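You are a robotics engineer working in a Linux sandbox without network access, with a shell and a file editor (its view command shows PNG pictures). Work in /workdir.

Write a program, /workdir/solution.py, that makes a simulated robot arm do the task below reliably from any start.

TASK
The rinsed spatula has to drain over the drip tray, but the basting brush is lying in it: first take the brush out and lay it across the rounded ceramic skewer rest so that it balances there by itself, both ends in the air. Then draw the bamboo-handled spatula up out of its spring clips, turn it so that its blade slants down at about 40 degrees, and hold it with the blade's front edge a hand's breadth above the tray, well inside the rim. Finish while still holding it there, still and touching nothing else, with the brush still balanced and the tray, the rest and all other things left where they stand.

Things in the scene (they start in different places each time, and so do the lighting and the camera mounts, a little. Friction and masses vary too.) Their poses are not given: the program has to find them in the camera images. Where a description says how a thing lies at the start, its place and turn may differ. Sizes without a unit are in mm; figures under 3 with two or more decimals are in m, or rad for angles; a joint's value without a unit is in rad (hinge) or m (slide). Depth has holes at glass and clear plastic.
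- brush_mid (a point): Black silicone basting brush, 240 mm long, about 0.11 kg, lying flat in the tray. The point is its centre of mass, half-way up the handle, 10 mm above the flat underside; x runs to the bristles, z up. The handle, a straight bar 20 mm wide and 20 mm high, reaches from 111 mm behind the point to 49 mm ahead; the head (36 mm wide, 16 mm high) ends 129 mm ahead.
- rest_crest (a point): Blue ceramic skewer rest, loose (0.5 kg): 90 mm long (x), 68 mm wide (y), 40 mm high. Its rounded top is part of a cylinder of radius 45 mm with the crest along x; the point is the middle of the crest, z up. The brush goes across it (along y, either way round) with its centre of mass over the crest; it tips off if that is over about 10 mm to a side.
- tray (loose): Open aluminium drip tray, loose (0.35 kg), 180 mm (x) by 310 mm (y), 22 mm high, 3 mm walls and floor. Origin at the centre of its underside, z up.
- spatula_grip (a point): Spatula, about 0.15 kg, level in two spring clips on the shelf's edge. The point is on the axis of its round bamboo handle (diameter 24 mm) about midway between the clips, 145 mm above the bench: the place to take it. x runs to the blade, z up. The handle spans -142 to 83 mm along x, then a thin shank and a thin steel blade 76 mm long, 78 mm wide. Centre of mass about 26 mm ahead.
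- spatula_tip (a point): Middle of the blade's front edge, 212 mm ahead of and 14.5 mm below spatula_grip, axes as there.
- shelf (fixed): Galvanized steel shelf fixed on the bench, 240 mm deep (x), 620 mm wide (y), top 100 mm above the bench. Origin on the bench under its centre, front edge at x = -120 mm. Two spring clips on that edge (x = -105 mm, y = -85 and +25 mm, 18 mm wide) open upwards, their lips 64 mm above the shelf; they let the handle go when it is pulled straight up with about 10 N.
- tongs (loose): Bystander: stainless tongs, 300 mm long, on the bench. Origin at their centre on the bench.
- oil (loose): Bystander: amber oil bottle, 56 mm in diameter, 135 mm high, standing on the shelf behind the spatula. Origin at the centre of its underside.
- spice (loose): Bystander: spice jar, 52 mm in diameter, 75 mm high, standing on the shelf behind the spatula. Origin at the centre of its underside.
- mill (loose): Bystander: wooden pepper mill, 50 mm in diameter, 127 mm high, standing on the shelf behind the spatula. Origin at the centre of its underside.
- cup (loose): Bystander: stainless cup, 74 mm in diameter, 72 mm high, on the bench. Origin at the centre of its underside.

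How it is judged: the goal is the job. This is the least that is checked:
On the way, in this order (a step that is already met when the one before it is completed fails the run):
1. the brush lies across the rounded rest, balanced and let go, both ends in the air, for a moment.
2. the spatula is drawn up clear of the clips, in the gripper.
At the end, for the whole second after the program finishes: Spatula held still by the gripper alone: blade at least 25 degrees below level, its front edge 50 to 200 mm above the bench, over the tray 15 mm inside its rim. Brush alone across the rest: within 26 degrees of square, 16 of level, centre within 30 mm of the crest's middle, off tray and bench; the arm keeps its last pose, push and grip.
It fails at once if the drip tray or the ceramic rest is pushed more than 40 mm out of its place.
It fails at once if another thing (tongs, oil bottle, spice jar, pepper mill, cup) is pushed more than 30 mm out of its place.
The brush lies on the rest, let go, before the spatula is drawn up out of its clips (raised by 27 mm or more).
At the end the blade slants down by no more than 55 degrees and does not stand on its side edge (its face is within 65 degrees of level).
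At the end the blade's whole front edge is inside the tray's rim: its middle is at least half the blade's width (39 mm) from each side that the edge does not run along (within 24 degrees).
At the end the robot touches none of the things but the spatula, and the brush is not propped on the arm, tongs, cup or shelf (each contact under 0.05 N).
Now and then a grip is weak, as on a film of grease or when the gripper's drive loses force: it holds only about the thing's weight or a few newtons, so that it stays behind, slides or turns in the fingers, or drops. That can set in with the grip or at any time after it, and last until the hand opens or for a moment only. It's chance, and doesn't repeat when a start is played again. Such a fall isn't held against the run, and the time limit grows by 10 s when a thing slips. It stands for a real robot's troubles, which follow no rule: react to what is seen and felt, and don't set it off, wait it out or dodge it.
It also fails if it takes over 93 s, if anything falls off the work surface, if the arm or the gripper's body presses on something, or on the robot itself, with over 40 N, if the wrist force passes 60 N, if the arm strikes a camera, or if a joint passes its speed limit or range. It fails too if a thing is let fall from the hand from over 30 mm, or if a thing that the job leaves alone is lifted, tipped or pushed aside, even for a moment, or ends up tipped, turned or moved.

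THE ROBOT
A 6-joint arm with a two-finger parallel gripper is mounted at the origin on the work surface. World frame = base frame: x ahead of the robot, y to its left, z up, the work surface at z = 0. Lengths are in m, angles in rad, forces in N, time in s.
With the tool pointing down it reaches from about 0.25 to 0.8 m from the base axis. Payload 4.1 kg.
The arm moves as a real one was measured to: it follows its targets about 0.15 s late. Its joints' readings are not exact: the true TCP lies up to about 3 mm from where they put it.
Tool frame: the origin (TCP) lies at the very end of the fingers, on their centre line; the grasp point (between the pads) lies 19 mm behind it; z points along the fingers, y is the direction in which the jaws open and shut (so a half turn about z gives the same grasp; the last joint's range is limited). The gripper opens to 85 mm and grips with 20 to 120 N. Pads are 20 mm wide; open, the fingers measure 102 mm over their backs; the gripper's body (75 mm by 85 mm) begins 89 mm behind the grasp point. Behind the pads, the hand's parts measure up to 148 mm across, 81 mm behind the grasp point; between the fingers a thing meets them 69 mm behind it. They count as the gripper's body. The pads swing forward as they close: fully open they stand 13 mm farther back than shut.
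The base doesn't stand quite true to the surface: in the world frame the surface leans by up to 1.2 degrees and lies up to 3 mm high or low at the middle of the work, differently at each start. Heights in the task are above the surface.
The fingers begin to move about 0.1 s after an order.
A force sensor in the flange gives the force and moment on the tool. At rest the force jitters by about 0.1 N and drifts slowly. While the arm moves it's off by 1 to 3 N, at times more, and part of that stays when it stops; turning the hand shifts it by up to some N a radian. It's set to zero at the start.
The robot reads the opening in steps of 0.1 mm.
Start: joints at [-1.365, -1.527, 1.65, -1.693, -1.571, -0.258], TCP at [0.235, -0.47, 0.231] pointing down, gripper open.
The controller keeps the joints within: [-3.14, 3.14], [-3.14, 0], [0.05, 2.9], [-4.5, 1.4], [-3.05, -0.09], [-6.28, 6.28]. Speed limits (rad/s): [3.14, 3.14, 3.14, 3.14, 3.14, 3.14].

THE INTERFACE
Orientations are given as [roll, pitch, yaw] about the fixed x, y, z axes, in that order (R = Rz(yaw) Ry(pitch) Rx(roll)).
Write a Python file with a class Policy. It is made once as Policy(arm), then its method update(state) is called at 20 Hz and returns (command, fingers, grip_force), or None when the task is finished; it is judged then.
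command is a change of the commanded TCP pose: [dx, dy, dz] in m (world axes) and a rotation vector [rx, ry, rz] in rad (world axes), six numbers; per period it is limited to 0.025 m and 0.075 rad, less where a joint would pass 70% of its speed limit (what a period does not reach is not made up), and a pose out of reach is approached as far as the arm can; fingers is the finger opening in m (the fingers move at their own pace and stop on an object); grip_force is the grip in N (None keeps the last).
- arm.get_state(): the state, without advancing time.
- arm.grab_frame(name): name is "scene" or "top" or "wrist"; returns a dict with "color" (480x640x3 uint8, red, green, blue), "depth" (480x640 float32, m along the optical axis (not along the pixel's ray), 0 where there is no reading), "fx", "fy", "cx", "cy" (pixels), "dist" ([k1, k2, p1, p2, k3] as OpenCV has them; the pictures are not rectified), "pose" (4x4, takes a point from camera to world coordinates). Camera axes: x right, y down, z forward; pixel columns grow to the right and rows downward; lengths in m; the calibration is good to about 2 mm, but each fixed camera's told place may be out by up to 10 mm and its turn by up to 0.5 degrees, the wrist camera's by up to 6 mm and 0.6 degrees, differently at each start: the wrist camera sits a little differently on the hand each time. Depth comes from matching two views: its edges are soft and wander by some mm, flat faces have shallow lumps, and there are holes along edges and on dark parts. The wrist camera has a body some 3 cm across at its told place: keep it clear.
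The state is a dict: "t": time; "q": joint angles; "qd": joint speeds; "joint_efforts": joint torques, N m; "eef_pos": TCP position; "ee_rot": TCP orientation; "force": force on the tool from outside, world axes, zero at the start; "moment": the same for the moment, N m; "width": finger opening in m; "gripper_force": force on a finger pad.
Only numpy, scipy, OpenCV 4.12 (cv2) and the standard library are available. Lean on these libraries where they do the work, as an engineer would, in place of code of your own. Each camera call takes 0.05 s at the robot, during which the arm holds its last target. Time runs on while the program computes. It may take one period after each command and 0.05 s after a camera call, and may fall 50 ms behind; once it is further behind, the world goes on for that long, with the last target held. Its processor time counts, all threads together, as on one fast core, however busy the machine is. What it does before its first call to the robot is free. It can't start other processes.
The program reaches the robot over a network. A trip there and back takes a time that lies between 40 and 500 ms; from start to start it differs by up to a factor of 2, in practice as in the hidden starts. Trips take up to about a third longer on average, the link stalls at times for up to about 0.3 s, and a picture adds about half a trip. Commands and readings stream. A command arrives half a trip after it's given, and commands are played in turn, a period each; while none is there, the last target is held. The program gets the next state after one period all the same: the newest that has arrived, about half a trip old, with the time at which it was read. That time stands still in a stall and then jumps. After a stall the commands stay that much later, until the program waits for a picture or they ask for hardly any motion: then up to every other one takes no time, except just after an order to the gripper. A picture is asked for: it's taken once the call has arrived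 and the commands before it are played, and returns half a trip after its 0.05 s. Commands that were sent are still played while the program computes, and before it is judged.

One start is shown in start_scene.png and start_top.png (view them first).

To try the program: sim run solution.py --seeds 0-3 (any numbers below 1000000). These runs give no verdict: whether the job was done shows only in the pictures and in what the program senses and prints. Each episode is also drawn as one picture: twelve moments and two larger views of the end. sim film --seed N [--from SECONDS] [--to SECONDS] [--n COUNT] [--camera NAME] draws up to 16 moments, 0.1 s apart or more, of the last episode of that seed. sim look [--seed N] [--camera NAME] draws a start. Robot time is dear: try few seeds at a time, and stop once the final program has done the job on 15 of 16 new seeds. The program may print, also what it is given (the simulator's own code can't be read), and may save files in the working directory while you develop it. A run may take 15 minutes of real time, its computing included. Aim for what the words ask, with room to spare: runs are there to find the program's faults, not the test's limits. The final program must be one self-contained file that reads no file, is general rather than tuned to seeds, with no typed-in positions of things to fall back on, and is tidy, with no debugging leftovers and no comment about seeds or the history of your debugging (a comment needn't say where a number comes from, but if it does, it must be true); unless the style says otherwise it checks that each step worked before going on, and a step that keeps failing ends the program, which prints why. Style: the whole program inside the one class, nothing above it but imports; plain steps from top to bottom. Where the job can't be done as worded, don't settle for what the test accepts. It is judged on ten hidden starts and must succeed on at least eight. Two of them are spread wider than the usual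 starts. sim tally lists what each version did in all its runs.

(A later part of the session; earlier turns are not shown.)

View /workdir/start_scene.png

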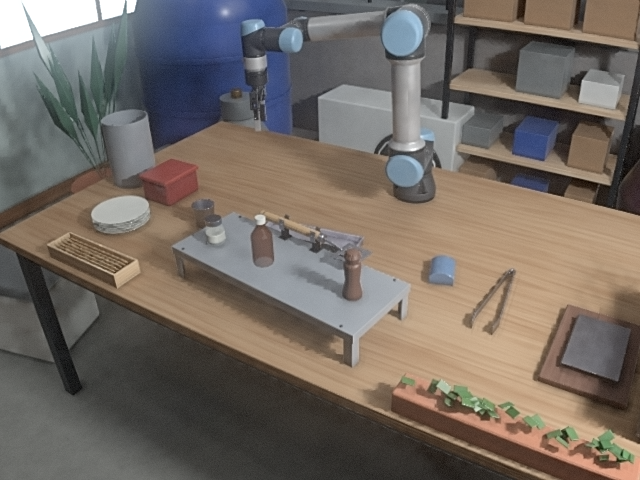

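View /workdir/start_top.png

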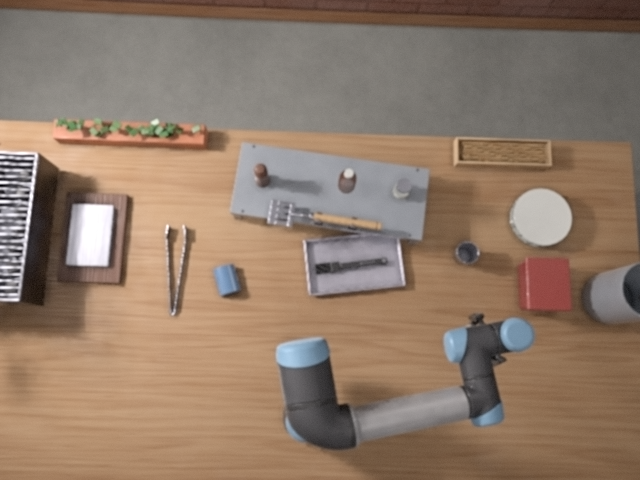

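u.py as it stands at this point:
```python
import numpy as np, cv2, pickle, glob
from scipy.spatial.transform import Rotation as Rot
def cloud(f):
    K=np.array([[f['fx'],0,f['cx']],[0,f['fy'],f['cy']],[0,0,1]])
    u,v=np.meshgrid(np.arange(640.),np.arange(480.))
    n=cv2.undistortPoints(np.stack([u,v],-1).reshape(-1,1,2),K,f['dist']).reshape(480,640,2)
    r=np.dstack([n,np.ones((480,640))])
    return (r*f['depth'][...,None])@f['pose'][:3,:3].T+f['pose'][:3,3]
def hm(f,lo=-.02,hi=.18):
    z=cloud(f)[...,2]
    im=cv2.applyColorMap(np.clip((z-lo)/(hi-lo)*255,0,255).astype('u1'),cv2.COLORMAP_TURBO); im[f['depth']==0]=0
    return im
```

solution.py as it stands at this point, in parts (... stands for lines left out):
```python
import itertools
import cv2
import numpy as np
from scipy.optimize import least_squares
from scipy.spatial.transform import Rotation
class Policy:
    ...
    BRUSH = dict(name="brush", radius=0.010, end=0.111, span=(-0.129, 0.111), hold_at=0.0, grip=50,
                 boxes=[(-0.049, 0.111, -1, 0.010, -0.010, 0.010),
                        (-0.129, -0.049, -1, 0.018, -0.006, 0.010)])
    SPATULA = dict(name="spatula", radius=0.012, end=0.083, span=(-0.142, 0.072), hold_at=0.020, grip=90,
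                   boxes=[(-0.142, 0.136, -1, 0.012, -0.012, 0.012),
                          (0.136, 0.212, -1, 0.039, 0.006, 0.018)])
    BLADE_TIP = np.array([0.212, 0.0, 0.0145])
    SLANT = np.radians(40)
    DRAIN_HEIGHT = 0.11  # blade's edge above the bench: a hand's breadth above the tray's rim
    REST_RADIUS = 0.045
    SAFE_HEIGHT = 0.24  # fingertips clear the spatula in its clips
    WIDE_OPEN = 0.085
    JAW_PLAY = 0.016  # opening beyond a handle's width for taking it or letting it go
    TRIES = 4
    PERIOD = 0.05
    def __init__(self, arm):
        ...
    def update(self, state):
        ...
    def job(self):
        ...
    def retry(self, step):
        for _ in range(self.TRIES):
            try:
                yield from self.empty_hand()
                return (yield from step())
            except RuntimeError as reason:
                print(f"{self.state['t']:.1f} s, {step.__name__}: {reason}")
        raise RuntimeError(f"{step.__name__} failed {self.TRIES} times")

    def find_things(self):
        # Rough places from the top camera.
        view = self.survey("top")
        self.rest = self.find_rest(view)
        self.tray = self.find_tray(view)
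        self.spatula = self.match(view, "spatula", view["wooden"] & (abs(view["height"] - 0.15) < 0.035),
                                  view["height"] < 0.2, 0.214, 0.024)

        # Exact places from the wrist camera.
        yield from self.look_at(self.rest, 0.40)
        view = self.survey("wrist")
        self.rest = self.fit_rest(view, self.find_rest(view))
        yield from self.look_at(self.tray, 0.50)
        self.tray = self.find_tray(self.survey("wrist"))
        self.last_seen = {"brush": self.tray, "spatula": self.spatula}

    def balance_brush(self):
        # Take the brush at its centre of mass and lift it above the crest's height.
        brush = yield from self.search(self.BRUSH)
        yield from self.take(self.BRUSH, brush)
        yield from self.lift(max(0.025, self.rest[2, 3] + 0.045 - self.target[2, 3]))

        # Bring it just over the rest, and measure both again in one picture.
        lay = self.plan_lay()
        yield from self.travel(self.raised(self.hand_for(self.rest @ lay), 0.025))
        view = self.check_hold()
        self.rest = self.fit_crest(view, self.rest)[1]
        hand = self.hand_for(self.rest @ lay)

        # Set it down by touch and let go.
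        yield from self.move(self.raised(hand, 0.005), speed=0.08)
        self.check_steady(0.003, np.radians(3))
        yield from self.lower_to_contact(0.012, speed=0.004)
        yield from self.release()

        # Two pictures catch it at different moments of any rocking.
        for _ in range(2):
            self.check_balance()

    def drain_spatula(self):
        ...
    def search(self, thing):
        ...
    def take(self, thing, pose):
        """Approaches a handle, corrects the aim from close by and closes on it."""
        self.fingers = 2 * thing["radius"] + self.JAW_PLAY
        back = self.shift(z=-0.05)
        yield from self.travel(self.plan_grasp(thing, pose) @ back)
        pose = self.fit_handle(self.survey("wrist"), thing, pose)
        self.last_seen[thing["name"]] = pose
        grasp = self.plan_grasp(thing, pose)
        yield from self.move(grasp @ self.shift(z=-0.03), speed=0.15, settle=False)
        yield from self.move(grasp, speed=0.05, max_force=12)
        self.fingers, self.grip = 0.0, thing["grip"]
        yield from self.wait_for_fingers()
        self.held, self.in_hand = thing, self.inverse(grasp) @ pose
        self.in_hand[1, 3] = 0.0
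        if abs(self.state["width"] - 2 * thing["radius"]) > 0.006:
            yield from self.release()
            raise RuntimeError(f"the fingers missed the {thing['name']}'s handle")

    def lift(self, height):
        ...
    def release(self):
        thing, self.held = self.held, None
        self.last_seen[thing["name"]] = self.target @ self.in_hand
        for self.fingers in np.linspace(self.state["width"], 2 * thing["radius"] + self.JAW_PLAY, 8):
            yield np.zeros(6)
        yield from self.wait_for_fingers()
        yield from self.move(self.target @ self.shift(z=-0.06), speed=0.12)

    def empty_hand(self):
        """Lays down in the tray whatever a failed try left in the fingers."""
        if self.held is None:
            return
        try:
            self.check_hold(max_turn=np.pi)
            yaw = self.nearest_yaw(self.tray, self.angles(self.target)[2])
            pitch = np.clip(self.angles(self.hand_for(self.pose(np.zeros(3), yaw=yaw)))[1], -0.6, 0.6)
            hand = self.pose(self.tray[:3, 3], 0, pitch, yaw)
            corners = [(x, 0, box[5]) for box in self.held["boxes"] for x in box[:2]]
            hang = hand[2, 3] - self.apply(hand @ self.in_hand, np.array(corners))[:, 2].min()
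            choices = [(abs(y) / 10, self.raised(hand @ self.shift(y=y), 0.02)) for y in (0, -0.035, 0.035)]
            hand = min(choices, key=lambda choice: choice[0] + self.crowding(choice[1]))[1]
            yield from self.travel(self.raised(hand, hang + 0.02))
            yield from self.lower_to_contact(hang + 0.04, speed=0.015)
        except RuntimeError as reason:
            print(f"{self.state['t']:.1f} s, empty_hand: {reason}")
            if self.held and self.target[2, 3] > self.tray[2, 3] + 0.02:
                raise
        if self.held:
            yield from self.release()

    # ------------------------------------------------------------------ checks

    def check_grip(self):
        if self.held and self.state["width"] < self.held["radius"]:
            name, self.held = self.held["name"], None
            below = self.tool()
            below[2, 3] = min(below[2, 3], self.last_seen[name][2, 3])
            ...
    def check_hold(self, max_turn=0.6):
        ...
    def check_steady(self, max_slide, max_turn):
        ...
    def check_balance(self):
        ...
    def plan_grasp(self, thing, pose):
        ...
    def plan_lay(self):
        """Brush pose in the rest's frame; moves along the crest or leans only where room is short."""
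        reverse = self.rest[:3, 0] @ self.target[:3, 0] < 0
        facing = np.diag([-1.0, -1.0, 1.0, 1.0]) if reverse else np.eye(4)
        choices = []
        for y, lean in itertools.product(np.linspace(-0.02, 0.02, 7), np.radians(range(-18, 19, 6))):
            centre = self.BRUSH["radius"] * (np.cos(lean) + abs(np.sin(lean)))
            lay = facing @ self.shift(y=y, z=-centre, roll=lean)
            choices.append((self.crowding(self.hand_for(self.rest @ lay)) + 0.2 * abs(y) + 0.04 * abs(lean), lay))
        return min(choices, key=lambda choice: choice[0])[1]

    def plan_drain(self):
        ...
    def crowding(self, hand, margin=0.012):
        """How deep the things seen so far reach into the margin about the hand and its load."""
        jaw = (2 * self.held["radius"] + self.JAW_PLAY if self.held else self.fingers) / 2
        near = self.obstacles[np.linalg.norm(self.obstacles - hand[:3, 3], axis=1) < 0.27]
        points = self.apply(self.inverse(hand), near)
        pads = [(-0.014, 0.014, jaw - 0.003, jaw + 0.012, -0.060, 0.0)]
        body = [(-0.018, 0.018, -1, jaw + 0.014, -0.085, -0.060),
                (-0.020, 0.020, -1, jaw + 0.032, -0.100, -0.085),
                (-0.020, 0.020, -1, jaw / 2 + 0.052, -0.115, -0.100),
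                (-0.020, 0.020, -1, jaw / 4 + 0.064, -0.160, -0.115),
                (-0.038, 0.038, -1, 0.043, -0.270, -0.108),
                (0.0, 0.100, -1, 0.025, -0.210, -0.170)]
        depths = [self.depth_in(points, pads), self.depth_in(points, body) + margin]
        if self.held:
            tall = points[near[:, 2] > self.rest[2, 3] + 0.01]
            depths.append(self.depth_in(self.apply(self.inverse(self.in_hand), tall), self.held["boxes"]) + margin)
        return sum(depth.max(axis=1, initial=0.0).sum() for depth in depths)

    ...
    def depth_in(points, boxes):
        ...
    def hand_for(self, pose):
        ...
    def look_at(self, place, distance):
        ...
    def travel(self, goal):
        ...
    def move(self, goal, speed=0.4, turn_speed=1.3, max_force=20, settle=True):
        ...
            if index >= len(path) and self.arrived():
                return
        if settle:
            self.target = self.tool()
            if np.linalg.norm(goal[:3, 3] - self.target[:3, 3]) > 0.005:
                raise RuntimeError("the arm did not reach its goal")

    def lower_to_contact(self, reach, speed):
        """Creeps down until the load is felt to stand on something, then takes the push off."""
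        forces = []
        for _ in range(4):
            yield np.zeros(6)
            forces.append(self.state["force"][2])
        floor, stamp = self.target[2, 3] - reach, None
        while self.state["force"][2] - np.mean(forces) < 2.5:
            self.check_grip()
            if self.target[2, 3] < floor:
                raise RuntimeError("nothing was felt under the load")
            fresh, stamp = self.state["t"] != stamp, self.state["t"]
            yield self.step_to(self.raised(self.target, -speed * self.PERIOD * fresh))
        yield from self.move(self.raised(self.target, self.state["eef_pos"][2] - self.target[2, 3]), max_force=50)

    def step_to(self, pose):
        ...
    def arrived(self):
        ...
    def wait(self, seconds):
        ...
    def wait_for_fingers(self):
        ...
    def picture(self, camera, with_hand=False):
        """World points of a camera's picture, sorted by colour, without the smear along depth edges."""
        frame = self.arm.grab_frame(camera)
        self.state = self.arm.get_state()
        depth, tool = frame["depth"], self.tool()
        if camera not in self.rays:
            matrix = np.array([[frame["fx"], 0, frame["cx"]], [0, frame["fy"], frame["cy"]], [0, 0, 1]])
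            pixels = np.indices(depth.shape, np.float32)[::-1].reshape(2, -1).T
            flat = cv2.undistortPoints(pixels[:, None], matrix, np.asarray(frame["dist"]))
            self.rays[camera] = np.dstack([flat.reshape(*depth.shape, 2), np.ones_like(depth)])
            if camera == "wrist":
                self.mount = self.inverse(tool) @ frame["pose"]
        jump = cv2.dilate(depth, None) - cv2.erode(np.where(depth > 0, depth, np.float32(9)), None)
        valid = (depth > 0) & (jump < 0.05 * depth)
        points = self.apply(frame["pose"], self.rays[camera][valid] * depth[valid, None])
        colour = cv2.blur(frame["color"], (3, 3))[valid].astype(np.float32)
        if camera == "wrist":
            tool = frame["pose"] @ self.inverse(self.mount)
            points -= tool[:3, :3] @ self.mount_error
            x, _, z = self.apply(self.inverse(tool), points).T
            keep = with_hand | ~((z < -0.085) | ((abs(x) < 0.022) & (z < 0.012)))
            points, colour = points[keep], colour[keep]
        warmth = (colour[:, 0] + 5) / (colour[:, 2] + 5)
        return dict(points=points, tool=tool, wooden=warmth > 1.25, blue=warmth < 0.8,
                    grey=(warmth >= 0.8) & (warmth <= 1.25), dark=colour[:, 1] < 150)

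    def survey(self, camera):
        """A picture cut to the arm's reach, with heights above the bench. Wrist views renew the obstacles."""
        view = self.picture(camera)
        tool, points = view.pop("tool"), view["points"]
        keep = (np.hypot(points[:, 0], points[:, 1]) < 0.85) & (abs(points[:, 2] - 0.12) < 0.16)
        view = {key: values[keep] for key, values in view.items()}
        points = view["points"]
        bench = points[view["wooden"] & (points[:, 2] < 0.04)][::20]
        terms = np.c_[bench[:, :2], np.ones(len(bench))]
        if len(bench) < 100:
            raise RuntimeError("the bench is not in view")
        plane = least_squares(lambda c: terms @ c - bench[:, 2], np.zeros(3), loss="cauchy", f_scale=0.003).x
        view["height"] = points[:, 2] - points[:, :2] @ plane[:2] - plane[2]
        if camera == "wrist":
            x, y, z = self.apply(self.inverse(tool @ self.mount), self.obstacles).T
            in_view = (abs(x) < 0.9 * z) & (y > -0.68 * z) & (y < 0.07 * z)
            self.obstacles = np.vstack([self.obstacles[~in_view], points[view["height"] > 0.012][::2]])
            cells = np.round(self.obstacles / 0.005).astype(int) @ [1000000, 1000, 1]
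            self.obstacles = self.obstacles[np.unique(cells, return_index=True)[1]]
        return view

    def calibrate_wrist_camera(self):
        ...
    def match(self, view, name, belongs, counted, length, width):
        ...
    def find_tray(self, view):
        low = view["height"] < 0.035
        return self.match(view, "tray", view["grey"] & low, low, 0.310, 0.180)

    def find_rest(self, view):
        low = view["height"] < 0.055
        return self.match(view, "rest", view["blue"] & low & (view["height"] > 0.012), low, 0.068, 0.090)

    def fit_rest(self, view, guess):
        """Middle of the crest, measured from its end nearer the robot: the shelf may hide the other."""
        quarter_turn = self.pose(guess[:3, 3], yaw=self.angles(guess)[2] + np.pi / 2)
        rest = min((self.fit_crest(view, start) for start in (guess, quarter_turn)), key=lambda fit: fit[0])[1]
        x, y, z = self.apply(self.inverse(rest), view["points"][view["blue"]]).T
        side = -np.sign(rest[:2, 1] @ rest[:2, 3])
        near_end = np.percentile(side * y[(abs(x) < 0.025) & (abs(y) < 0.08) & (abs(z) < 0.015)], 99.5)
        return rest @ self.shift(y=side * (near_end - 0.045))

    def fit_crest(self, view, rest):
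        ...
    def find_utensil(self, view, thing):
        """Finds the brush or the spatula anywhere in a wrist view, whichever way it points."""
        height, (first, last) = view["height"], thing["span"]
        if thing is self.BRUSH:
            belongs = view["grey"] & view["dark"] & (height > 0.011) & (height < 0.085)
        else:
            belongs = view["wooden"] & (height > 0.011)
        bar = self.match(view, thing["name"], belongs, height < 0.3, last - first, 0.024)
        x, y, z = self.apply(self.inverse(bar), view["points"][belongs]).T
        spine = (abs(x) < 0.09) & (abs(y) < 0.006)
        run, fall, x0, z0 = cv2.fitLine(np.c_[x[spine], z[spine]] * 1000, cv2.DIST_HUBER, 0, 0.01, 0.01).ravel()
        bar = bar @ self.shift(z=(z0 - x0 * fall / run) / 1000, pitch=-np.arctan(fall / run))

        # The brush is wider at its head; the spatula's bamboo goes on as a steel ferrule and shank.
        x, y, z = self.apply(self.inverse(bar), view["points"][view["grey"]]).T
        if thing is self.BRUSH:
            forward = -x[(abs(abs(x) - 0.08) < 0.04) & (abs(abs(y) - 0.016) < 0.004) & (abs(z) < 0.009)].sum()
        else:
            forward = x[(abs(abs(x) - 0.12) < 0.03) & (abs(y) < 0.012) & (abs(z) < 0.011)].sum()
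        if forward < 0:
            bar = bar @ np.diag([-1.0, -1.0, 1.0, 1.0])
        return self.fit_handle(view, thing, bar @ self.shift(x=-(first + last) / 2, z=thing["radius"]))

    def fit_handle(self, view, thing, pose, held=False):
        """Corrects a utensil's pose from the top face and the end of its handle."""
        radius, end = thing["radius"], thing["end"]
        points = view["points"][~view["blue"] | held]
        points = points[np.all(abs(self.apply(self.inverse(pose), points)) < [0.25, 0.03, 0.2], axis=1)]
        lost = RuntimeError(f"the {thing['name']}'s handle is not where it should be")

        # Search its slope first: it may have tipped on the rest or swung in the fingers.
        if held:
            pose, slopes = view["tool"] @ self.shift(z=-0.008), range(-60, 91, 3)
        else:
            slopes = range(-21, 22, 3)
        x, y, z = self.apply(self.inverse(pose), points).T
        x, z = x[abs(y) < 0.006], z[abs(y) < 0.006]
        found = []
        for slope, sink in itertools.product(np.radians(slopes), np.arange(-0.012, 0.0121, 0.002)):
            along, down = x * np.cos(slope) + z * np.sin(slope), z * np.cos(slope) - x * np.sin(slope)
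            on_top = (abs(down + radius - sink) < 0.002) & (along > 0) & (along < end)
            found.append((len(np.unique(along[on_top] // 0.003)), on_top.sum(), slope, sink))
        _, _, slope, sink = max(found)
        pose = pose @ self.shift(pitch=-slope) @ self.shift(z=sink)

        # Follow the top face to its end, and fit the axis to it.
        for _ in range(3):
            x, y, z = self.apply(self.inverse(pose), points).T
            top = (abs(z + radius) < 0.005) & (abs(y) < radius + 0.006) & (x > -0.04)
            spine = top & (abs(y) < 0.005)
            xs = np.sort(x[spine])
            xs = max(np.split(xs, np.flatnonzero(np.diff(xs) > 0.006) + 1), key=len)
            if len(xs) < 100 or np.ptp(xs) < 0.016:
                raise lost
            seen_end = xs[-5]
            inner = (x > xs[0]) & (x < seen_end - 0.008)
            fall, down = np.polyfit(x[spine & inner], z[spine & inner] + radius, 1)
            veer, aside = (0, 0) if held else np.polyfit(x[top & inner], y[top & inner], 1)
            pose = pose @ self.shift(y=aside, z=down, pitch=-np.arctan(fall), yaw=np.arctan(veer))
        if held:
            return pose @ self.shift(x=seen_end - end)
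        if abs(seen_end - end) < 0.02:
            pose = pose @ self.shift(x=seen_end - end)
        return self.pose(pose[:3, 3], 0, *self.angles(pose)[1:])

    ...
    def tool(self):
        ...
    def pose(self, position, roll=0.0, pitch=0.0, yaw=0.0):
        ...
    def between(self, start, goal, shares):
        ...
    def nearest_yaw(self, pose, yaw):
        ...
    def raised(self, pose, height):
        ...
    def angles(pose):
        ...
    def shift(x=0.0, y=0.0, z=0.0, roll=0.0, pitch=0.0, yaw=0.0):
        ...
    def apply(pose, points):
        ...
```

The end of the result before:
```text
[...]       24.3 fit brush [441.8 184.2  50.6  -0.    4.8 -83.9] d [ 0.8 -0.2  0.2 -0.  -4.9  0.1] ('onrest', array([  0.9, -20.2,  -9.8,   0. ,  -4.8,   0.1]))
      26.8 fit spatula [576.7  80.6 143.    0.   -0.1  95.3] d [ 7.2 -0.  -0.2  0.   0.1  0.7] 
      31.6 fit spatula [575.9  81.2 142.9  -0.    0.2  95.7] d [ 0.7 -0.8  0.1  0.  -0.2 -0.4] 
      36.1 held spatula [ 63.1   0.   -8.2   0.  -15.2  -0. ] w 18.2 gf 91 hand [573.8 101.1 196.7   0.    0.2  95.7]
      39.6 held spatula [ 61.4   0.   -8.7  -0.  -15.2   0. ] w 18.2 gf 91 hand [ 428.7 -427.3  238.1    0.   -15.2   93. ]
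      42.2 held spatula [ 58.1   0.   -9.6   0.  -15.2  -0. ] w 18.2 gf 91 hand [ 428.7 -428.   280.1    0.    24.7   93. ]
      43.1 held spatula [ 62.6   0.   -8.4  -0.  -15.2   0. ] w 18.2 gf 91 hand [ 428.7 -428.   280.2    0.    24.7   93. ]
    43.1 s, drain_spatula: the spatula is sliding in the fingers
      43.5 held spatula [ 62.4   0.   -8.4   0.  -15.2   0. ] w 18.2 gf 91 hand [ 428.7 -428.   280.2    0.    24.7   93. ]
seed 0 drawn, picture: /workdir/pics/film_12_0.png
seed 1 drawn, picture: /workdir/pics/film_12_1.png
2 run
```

```bash
cd /workdir; cat > show.py <<'E'
from u import *
import sys
fr,log=pickle.load(open(sys.argv[1],'rb'))
ims=[cv2.putText(cv2.resize(f['color'][...,::-1],(480,360)),'%d %.1f'%(i,s['t']),(5,25),0,.8,(0,255,0),2) for i,(n,f,s) in enumerate(fr)][int(sys.argv[2]):][:16]
while len(ims)%4: ims.append(ims[0]*0)
cv2.imwrite('a.png',np.vstack([np.hstack(ims[i:i+4]) for i in range(0,len(ims),4)]))
np.set_printoptions(precision=2,suppress=True,linewidth=200,threshold=100000)
for a,b in zip(sys.argv[3::2],sys.argv[4::2]):
    l=log[(log[:,0]>float(a))&(log[:,0]<float(b))][::2];print(np.c_[l[:,0],l[:,3]*1e3,l[:,12]*1e3,l[:,4:10],l[:,10]*1e3,l[:,11]])
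E
python3 show.py d/r_166146.pkl 2 20.4 24 35.8 37.8
```

View /workdir/a.png

View /workdir/pics/film_12_0.png

```text
[[ 20.51  56.6   56.69   4.46  -2.42  -0.74  -0.07  -0.18   0.01  16.51  50.28]
 [ 20.61  56.6   56.69   4.33  -2.51  -0.55  -0.07  -0.17   0.01  16.51  50.28]
 [ 20.71  56.59  56.29   4.38  -2.28  -0.79  -0.08  -0.18   0.    16.51  50.28]
 [ 20.81  56.6   55.89   4.19  -2.51  -0.83  -0.07  -0.17   0.01  16.51  50.28]
 [ 20.91  56.58  55.49   4.35  -2.41  -0.72  -0.08  -0.17   0.01  16.51  50.28]
 [ 21.01  56.4   55.09   4.16  -2.42  -0.73  -0.07  -0.17   0.01  16.51  50.28]
 [ 21.11  56.06  54.69   4.42  -2.75  -0.4   -0.07  -0.16  -0.    16.51  50.28]
 [ 21.21  55.71  54.29   4.19  -2.65  -0.59  -0.07  -0.17   0.01  16.51  50.28]
 [ 21.31  55.31  53.89   3.96  -2.52  -0.88  -0.07  -0.16   0.01  16.51  50.28]
 [ 21.4   54.95  53.49   4.4   -2.23  -0.41  -0.07  -0.17   0.    16.51  50.28]
 [ 21.51  54.53  53.09   4.11  -2.19  -0.8   -0.07  -0.18   0.01  16.51  50.28]
 [ 21.61  54.11  52.69   4.24  -2.38  -1.    -0.07  -0.16  -0.    16.51  50.28]
 [ 21.71  53.72  52.29   4.28  -2.47  -1.08  -0.08  -0.16   0.    16.51  50.28]
 [ 21.81  53.32  51.89   4.43  -2.37  -0.89  -0.06  -0.17   0.01  16.51  50.28]
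 [ 21.91  52.9   51.49   4.44  -2.56  -0.49  -0.07  -0.17   0.01  16.51  50.28]
 [ 22.    52.54  51.09   4.11  -2.4   -0.42  -0.07  -0.17   0.01  16.51  50.28]
 [ 22.11  52.11  50.69   4.38  -2.6   -0.76  -0.07  -0.16   0.01  16.51  50.28]
 [ 22.21  51.85  50.49   3.75  -2.97   3.16  -0.17   0.08   0.01  16.51  50.66]
 [ 22.3   51.79  51.85   2.74  -2.92   7.02  -0.26   0.32   0.01  16.51  51.  ]
 [ 22.41  51.7   51.85   2.16  -3.38  11.48  -0.37   0.59  -0.01  16.51  51.4 ]
 [ 22.5   51.65  51.85   1.69  -3.54  13.47  -0.43   0.69  -0.    16.51  51.59]
 [ 22.6   51.8   51.85   4.93  -2.1    3.85   0.02  -0.4    0.    16.51  50.81]
 [ 22.71  51.88  51.85   5.08  -2.37   1.02  -0.03  -0.28   0.01  16.51  50.55]
 [ 22.8   51.79  51.85   4.37  -2.4   -1.05  -0.08  -0.15   0.01  19.78   4.51]
 [ 22.91  51.85  51.85   4.27  -2.18   0.11  -0.07  -0.17   0.01  26.2    0.  ]
 [ 23.01  51.86  51.85   4.32  -2.23   0.29  -0.07  -0.17  -0.    31.83   0.  ]
 [ 23.11  51.86  51.85   4.48  -2.47   0.16  -0.07  -0.17   0.    35.89   0.  ]
 [ 23.21  51.87  51.85   4.51  -2.45   0.03  -0.08  -0.17   0.    36.02   0.  ]
 [ 23.31  51.86  51.85   4.44  -2.24   0.14  -0.07  -0.16   0.    36.02   0.  ]
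 [ 23.41  51.86  54.14   4.24  -2.42   0.25  -0.08  -0.16  -0.    36.02   0.  ]
 [ 23.51  51.86  60.64   4.51  -2.5    0.29  -0.08  -0.17   0.01  36.02   0.  ]
 [ 23.61  51.88  70.37   4.4   -2.38  -0.01  -0.08  -0.16   0.01  36.02   0.  ]
 [ 23.71  52.73  81.85   3.93  -2.78  -0.36  -0.08  -0.16  -0.01  36.02   0.  ]
 [ 23.81  56.45  93.33   4.72  -2.47  -0.94  -0.08  -0.15   0.    36.02   0.  ]
 [ 23.91  63.61 103.07   4.63  -2.93  -0.93  -0.07  -0.15   0.    36.02   0.  ]]
[[ 35.82 130.12 129.5   -6.6  -11.29   6.24  -0.35   0.21   0.11  18.21  91.25]
 [ 35.92 130.13 129.5   -6.58 -11.14   6.32  -0.35   0.22   0.11  18.21  91.25]
 [ 36.02 130.1  130.38  -6.56 -11.44   6.09  -0.35   0.21   0.12  18.21  91.25]
 [ 36.11 130.11 132.96  -6.45 -11.23   6.2   -0.34   0.2    0.12  18.21  91.25]
 [ 36.21 130.12 137.13  -6.35 -11.56   6.06  -0.34   0.19   0.12  18.21  91.24]
 [ 36.32 130.23 142.68  -5.91 -11.49   0.44  -0.44   0.08   0.11  18.21  90.83]
 [ 36.42 131.22 149.31  -4.89 -11.18  -3.09  -0.48  -0.31   0.13  18.21  90.5 ]
 [ 36.51 133.73 156.71  -4.2  -11.69  -4.97  -0.43  -0.25   0.11  18.21  90.32]
 [ 36.62 138.28 164.5   -4.99 -10.96  -5.53  -0.39  -0.22   0.09  18.21  90.25]
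 [ 36.72 144.17 172.29  -5.4  -11.62  -2.42  -0.44  -0.05   0.12  18.21  90.56]
 [ 36.82 151.09 179.68  -5.13 -11.78  -1.69  -0.43   0.06   0.1   18.21  90.64]
 [ 36.92 158.42 186.32  -5.5  -10.99  -2.3   -0.41   0.19   0.13  18.21  90.6 ]
 [ 37.02 166.11 191.86  -5.27 -11.2   -2.08  -0.41   0.2    0.12  18.21  90.6 ]
 [ 37.12 173.71 196.03  -5.97 -11.44  -1.98  -0.4    0.18   0.13  18.21  90.6 ]
 [ 37.22 180.86 198.62  -5.83 -12.04  -1.59  -0.42   0.2    0.13  18.21  90.6 ]
 [ 37.32 187.17 199.5   -6.09 -11.7   -2.    -0.42   0.2    0.13  18.21  90.6 ]
 [ 37.42 192.32 199.5   -5.74 -11.2   -1.82  -0.42   0.2    0.13  18.21  90.6 ]
 [ 37.52 196.07 199.5   -6.04 -11.67  -2.    -0.4    0.21   0.13  18.21  90.6 ]
 [ 37.61 198.15 199.5   -6.12 -11.65  -2.22  -0.42   0.2    0.14  18.21  90.6 ]
 [ 37.71 199.04 199.5   -6.18 -11.39  -1.93  -0.42   0.2    0.13  18.21  90.6 ]]
```

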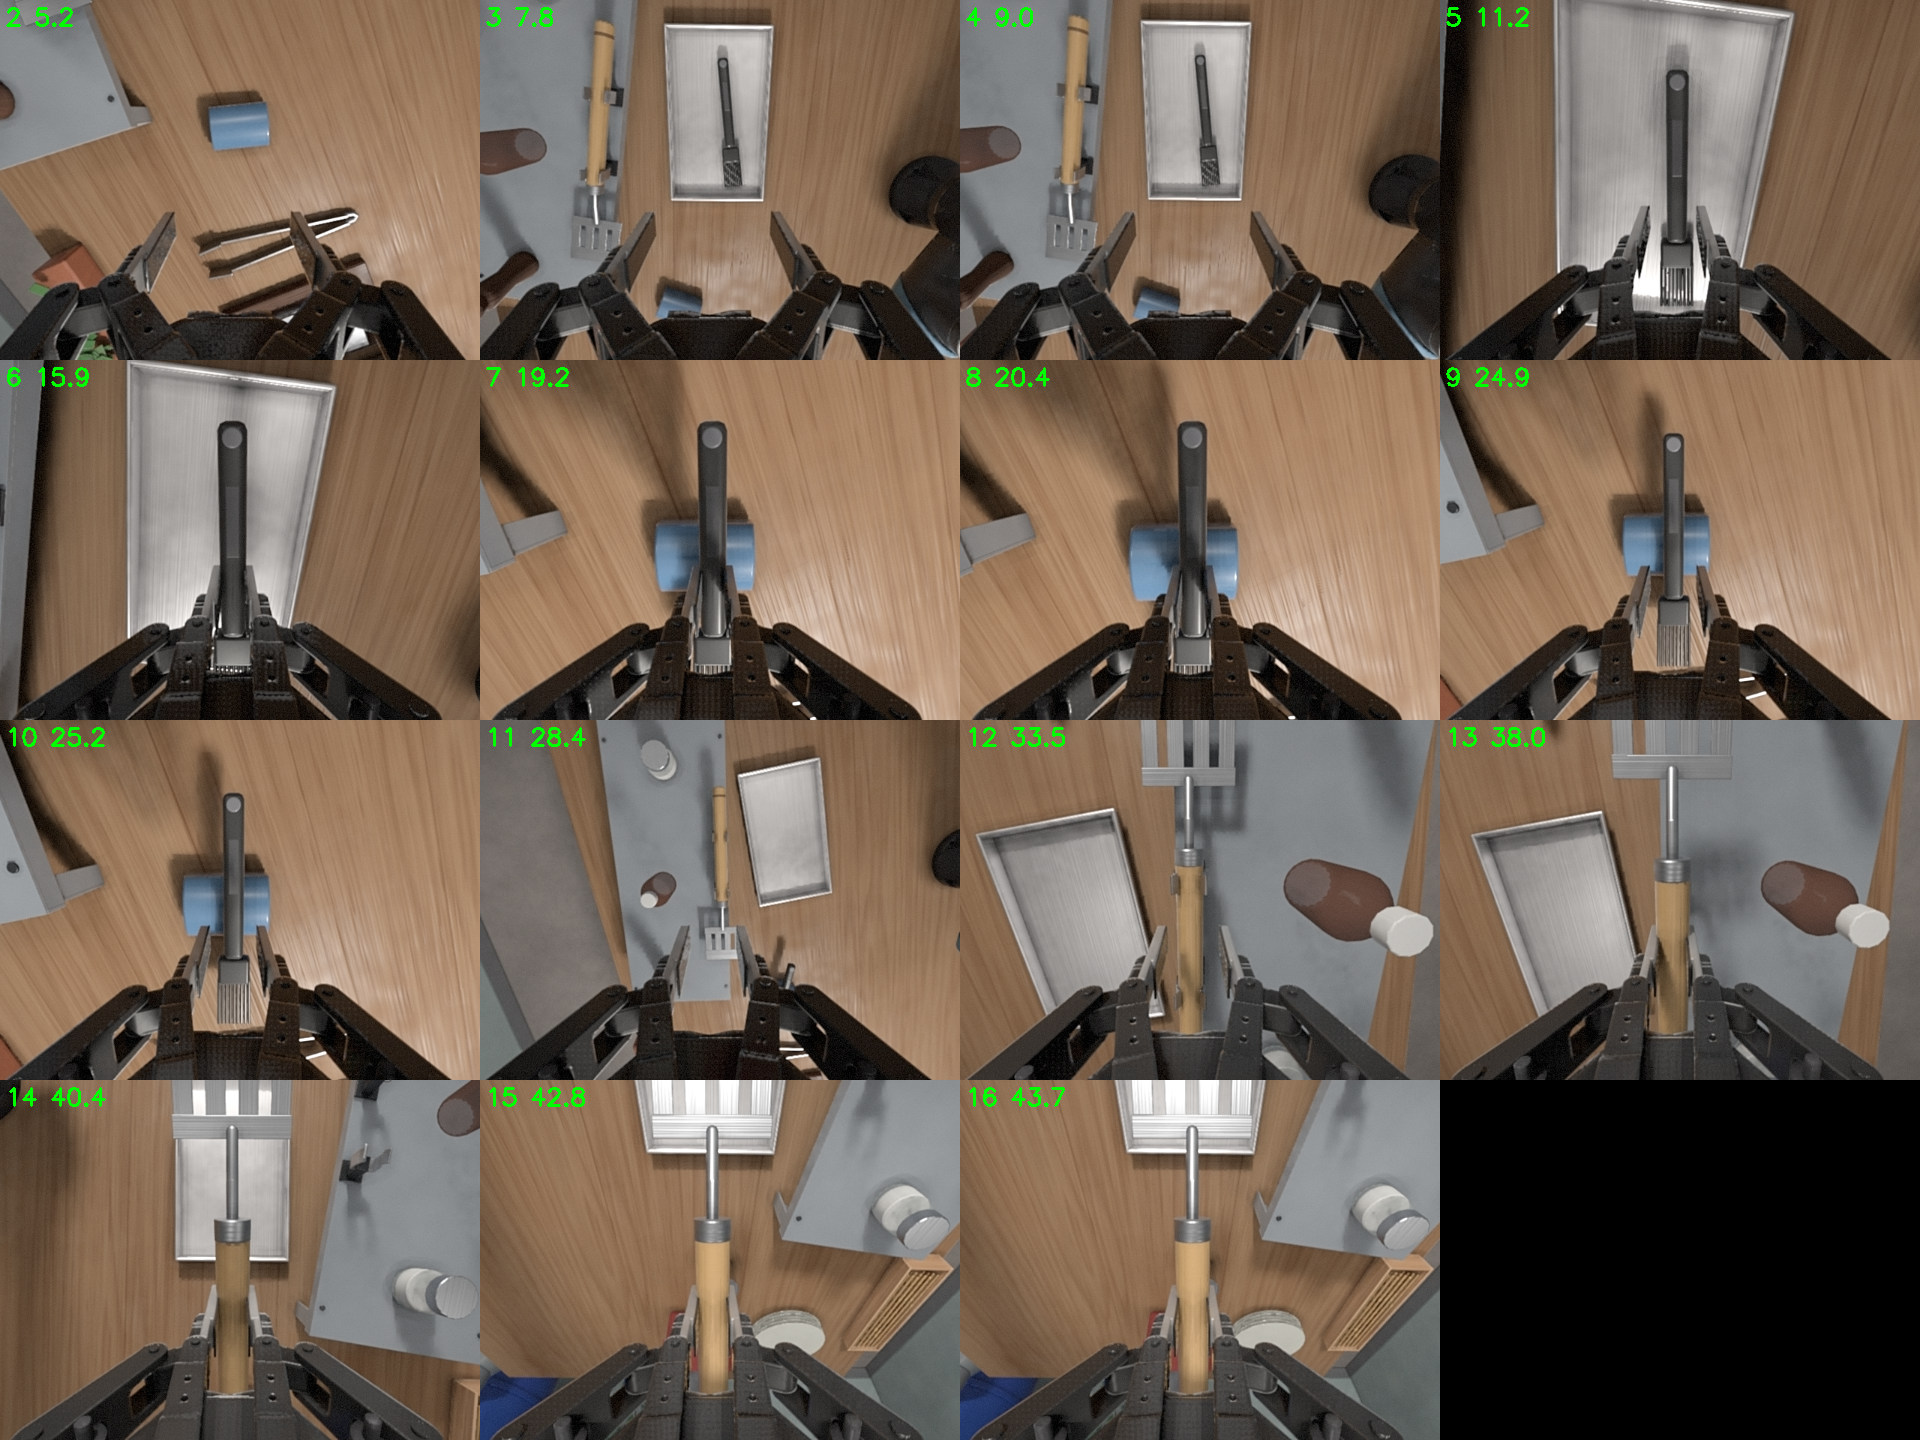

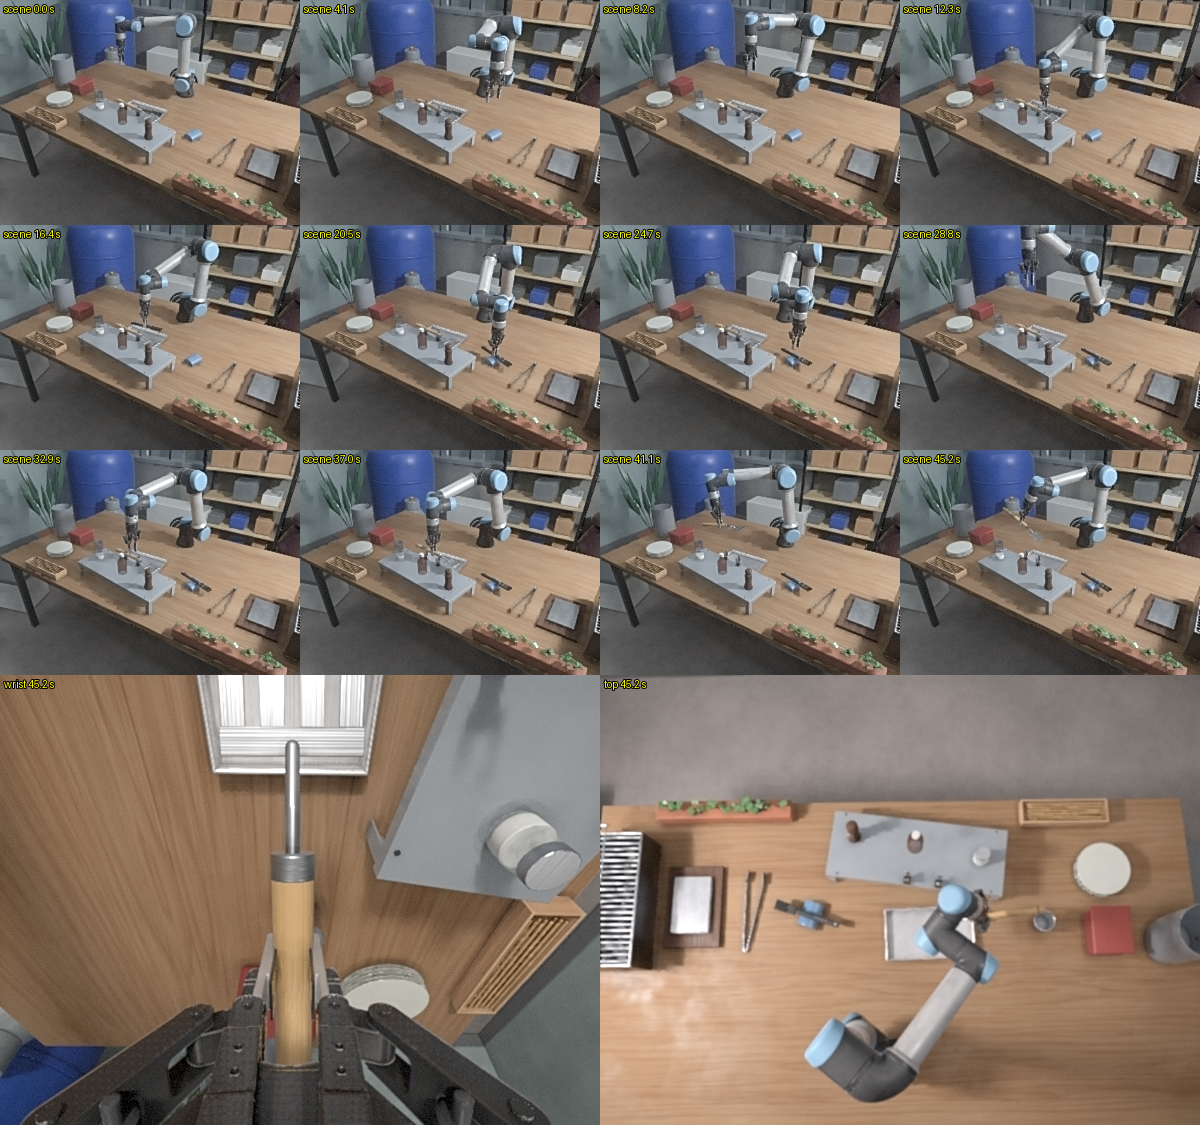

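```bash
cd /workdir; python3 - <<'E'
s=open('solution.py').read()
def rep(a,b):
    global s
    assert s.count(a)==1,a
    s=s.replace(a,b)
rep('''        points = view["points"][~view["blue"] | held]
        points = points[np.all(abs(self.apply(self.inverse(pose), points)) < [0.25, 0.03, 0.2], axis=1)]
''','''        near = np.all(abs(self.apply(self.inverse(pose), view["points"])) < [0.25, 0.03, 0.2], axis=1)
        points = view["points"][near]
        handle_colour = (view["wooden"] if thing is self.SPATULA else ~view["blue"] | held)[near]
''')
rep('''        x, y, z = self.apply(self.inverse(pose), points).T
        x, z = x[abs''','''        x, y, z = self.apply(self.inverse(pose), points[handle_colour]).T
        x, z = x[abs''')
rep('''            found.append((len(np.unique(along[on_top] // 0.003)), on_top.sum(), slope, sink))
        _, _, slope, sink = max(found)''','''            found.append((on_top.sum(), slope, sink))
        _, slope, sink = max(found)''')
rep('''            inner = (x > xs[0]) & (x < seen_end - 0.008)
''','''            inner = handle_colour & (x > xs[0]) & (x < seen_end - 0.01)
            if np.sum(spine & inner) < 50:
                raise lost
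''')
rep("seen_end = xs[-5]","seen_end = xs[-5] + 0.002  # the outermost pixels went with the edge's smear")
rep('''        jump = cv2.dilate(depth, None) - cv2.erode(np.where(depth > 0, depth, np.float32(9)), None)
        valid = (depth > 0) & (jump < 0.05 * depth)
''','''        filled = np.where(depth > 0, depth, np.float32(9))
        jump, wide_jump = (cv2.dilate(depth, None, iterations=n) - cv2.erode(filled, None, iterations=n)
                           for n in (1, 3))
        valid = (depth > 0) & (jump < 0.05 * depth)
        solid = wide_jump[valid] < 0.06
''')
rep("points, colour = points[keep], colour[keep]","points, colour, solid = points[keep], colour[keep], solid[keep]")
rep("tool=tool, wooden","tool=tool, solid=solid, wooden")
rep('''            self.obstacles = np.vstack([self.obstacles[~in_view], points[view["height"] > 0.012][::2]])''','''            standing = points[view["solid"] & (view["height"] > 0.012)]
            self.obstacles = np.vstack([self.obstacles[~in_view], standing])''')
rep('''if abs(self.state["width"] - 2 * thing["radius"]) > 0.006:''','''if not thing["radius"] < self.state["width"] < 2 * thing["radius"] + 0.005:''')
rep('''        self.spatula = self.match(view, "spatula", view["wooden"] & (abs(view["height"] - 0.15) < 0.035),
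                                  view["height"] < 0.2, 0.214, 0.024)
''','''        self.spatula = self.find_clipped_spatula(view)
''')
rep('''    def fit_rest(self''','''    def find_clipped_spatula(self, view):
        """Rough pose of the bamboo on the shelf, x towards the blade."""
        raised = abs(view["height"] - 0.15) < 0.032
        bar = self.match(view, "spatula", view["wooden"] & raised, view["height"] < 0.2, 0.214, 0.024)
        x, y, _ = self.apply(self.inverse(bar), view["points"][raised]).T
        blade = (abs(abs(x) - 0.2) < 0.05) & (abs(y) < 0.04)
        return bar if x[blade].sum() > 0 else bar @ self.HALF_TURN

    def fit_rest(self''')
rep("facing = np.diag([-1.0, -1.0, 1.0, 1.0])","facing = self.HALF_TURN")
rep("bar @ np.diag([-1.0, -1.0, 1.0, 1.0])","bar @ self.HALF_TURN")
rep("    TRIES = 4\n","    HALF_TURN = np.diag([-1.0, -1.0, 1.0, 1.0])\n    TRIES = 4\n")
a=s.index("    def empty_hand");b=s.index("    # ------------------------------------------------------------------ checks")
s=s[:a]+'''    def put_in_tray(self):
        """Lays down what a failed try left in the fingers, so that it can be gripped afresh."""
        thing = self.held
        self.check_hold(max_turn=np.pi)
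        yaw = self.nearest_yaw(self.tray, self.angles(self.target)[2])
        lying = self.pose(self.tray[:3, 3], yaw=yaw) @ self.shift(*thing["in_tray"])
        choices = [(0.1 * abs(y), self.hand_for(lying @ self.shift(y=y))) for y in (0, -0.03, 0.03)]
        hand = min(choices, key=lambda choice: choice[0] + self.crowding(choice[1]))[1]

        # Come down in stages, levelling it with the hand each time as far as the hand can tilt.
        for height in (0.10, 0.03, 0.006):
            pitch = np.clip(self.angles(self.hand_for(lying))[1], -0.6, 0.6)
            goal = self.raised(self.pose(hand[:3, 3], 0, pitch, yaw), height)
            yield from self.travel(goal) if height > 0.05 else self.move(goal, speed=0.04, max_force=8)
            self.check_hold(max_turn=np.pi)
        yield from self.lower_to_contact(0.006)
        yield from self.release()

'''+s[b:]
rep('''                yield from self.empty_hand()
''','''                if self.held:
                    yield from self.put_in_tray()
''')
rep('''grip=50,
''','''grip=50,
                 in_tray=(0.0, 0.0, -0.010),
''')
rep('''grip=90,
''','''grip=90,
                   in_tray=(-0.08, 0.0, -0.031),  # too long for the tray: its butt lies on the rim
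''')
rep('''        yield from self.lower_to_contact(0.012, speed=0.004)
''','''        if not (yield from self.lower_to_contact(0.011)):
            raise RuntimeError("the rest was not felt under the brush")
''')
rep("self.raised(hand, 0.005), speed","self.raised(hand, 0.004), speed")
rep('''reach, speed):
        """Creeps down until the load is felt to stand on something, then takes the push off."""''','''reach, speed=0.004):
        """Creeps down until the load stands on something and takes the push off; False if nothing is felt."""''')
rep('''raise RuntimeError("nothing was felt under the load")''','return False')
rep('''max_force=50)
''','''max_force=50)
        return True
''')
open('solution.py','w').write(s)
E
cat > off.py <<'E'
from u import *
from solution import Policy
np.set_printoptions(precision=1,suppress=True,linewidth=200)
class A:
    def grab_frame(s,n): return s.f
    def get_state(s): return s.s
def mk():
    a=A();P=Policy(a)
    def use(f,s): a.f,a.s=f,s;P.state=s;P.target=P.tool()
    P.use=use;P.f=lambda T:np.r_[T[:3,3]*1e3,np.degrees(P.angles(T))];return P
g=lambda T:np.r_[T[:3,3]*1e3,Rot.from_matrix(T[:3,:3]).as_euler('xyz',degrees=True)]
if __name__=='__main__':
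    fr,_=pickle.load(open('d/r_166146.pkl','rb'));P=mk();U=lambda i:P.use(*fr[i][1:])
    U(0);P.calibrate_wrist_camera();U(2);v=P.survey('wrist');P.rest=P.fit_rest(v,P.find_rest(v));U(3);P.tray=P.find_tray(P.survey('wrist'));U(4);v=P.survey('wrist');b=P.find_utensil(v,P.BRUSH);U(5);P.survey('wrist');print(P.f(P.tray),P.f(b))
    o=P.obstacles;o=o[np.argsort(o[:,2])];im=np.zeros((900,1400,3),'u1');c=cv2.applyColorMap(np.clip(o[:,2]/.2*255,0,255).astype('u1')[None],cv2.COLORMAP_TURBO)[0]
    for p,k in zip(o,c): cv2.circle(im,(int(700-p[1]*1e3),int(880-p[0]*1e3)),2,k.tolist(),-1)
    cv2.imwrite('a.png',im)
    P.held=P.SPATULA;P.in_hand=np.eye(4)
    for i in range(13,17): U(i);P.check_hold();print(g(P.in_hand))
    T=[(fr['top'],st) for st,fr in (pickle.load(open(p,'rb')) for p in sorted(glob.glob('d/p_*')))]+[(D['top'],D['top']['st']) for D in (pickle.load(open(p,'rb')) for p in sorted(glob.glob('d/q_*')))]
    for t in T:
        P.use(*t);v=P.survey('top');print([P.f(k(v))[[0,1,2,5]] for k in(P.find_rest,P.find_tray,P.find_clipped_spatula)])
E
python3 off.py
```

View /workdir/a.png

```text
[ 440.1 -114.2    4.1    0.     0.   -87. ] [ 424.  -123.8   13.5   -0.     0.2  -81.1]
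[-17.2   0.  -15.   -0.    0.1   0. ]
[-17.6   0.  -15.3  -0.   -0.2   0. ]
[-17.3   0.  -15.2   0.   -0.1   0. ]
[-17.4  -0.  -15.1   0.    0.1  -0. ]
Traceback (most recent call last):
  File "/workdir/off.py", line 22, in <module>
    P.use(*t);v=P.survey('top');print([P.f(k(v))[[0,1,2,5]] for k in(P.find_rest,P.find_tray,P.find_clipped_spatula)])
                                           ~^^^
  File "/workdir/solution.py", line 482, in find_rest
    return self.match(view, "rest", view["blue"] & low & (view["height"] > 0.012), low, 0.068, 0.090)
           ~~~~~~~~~~^^^^^^^^^^^^^^^^^^^^^^^^^^^^^^^^^^^^^^^^^^^^^^^^^^^^^^^^^^^^^^^^^^^^^^^^^^^^^^^^
  File "/workdir/solution.py", line 471, in match
    raise RuntimeError(f"nothing in view looks like the {name}")
RuntimeError: nothing in view looks like the rest
```

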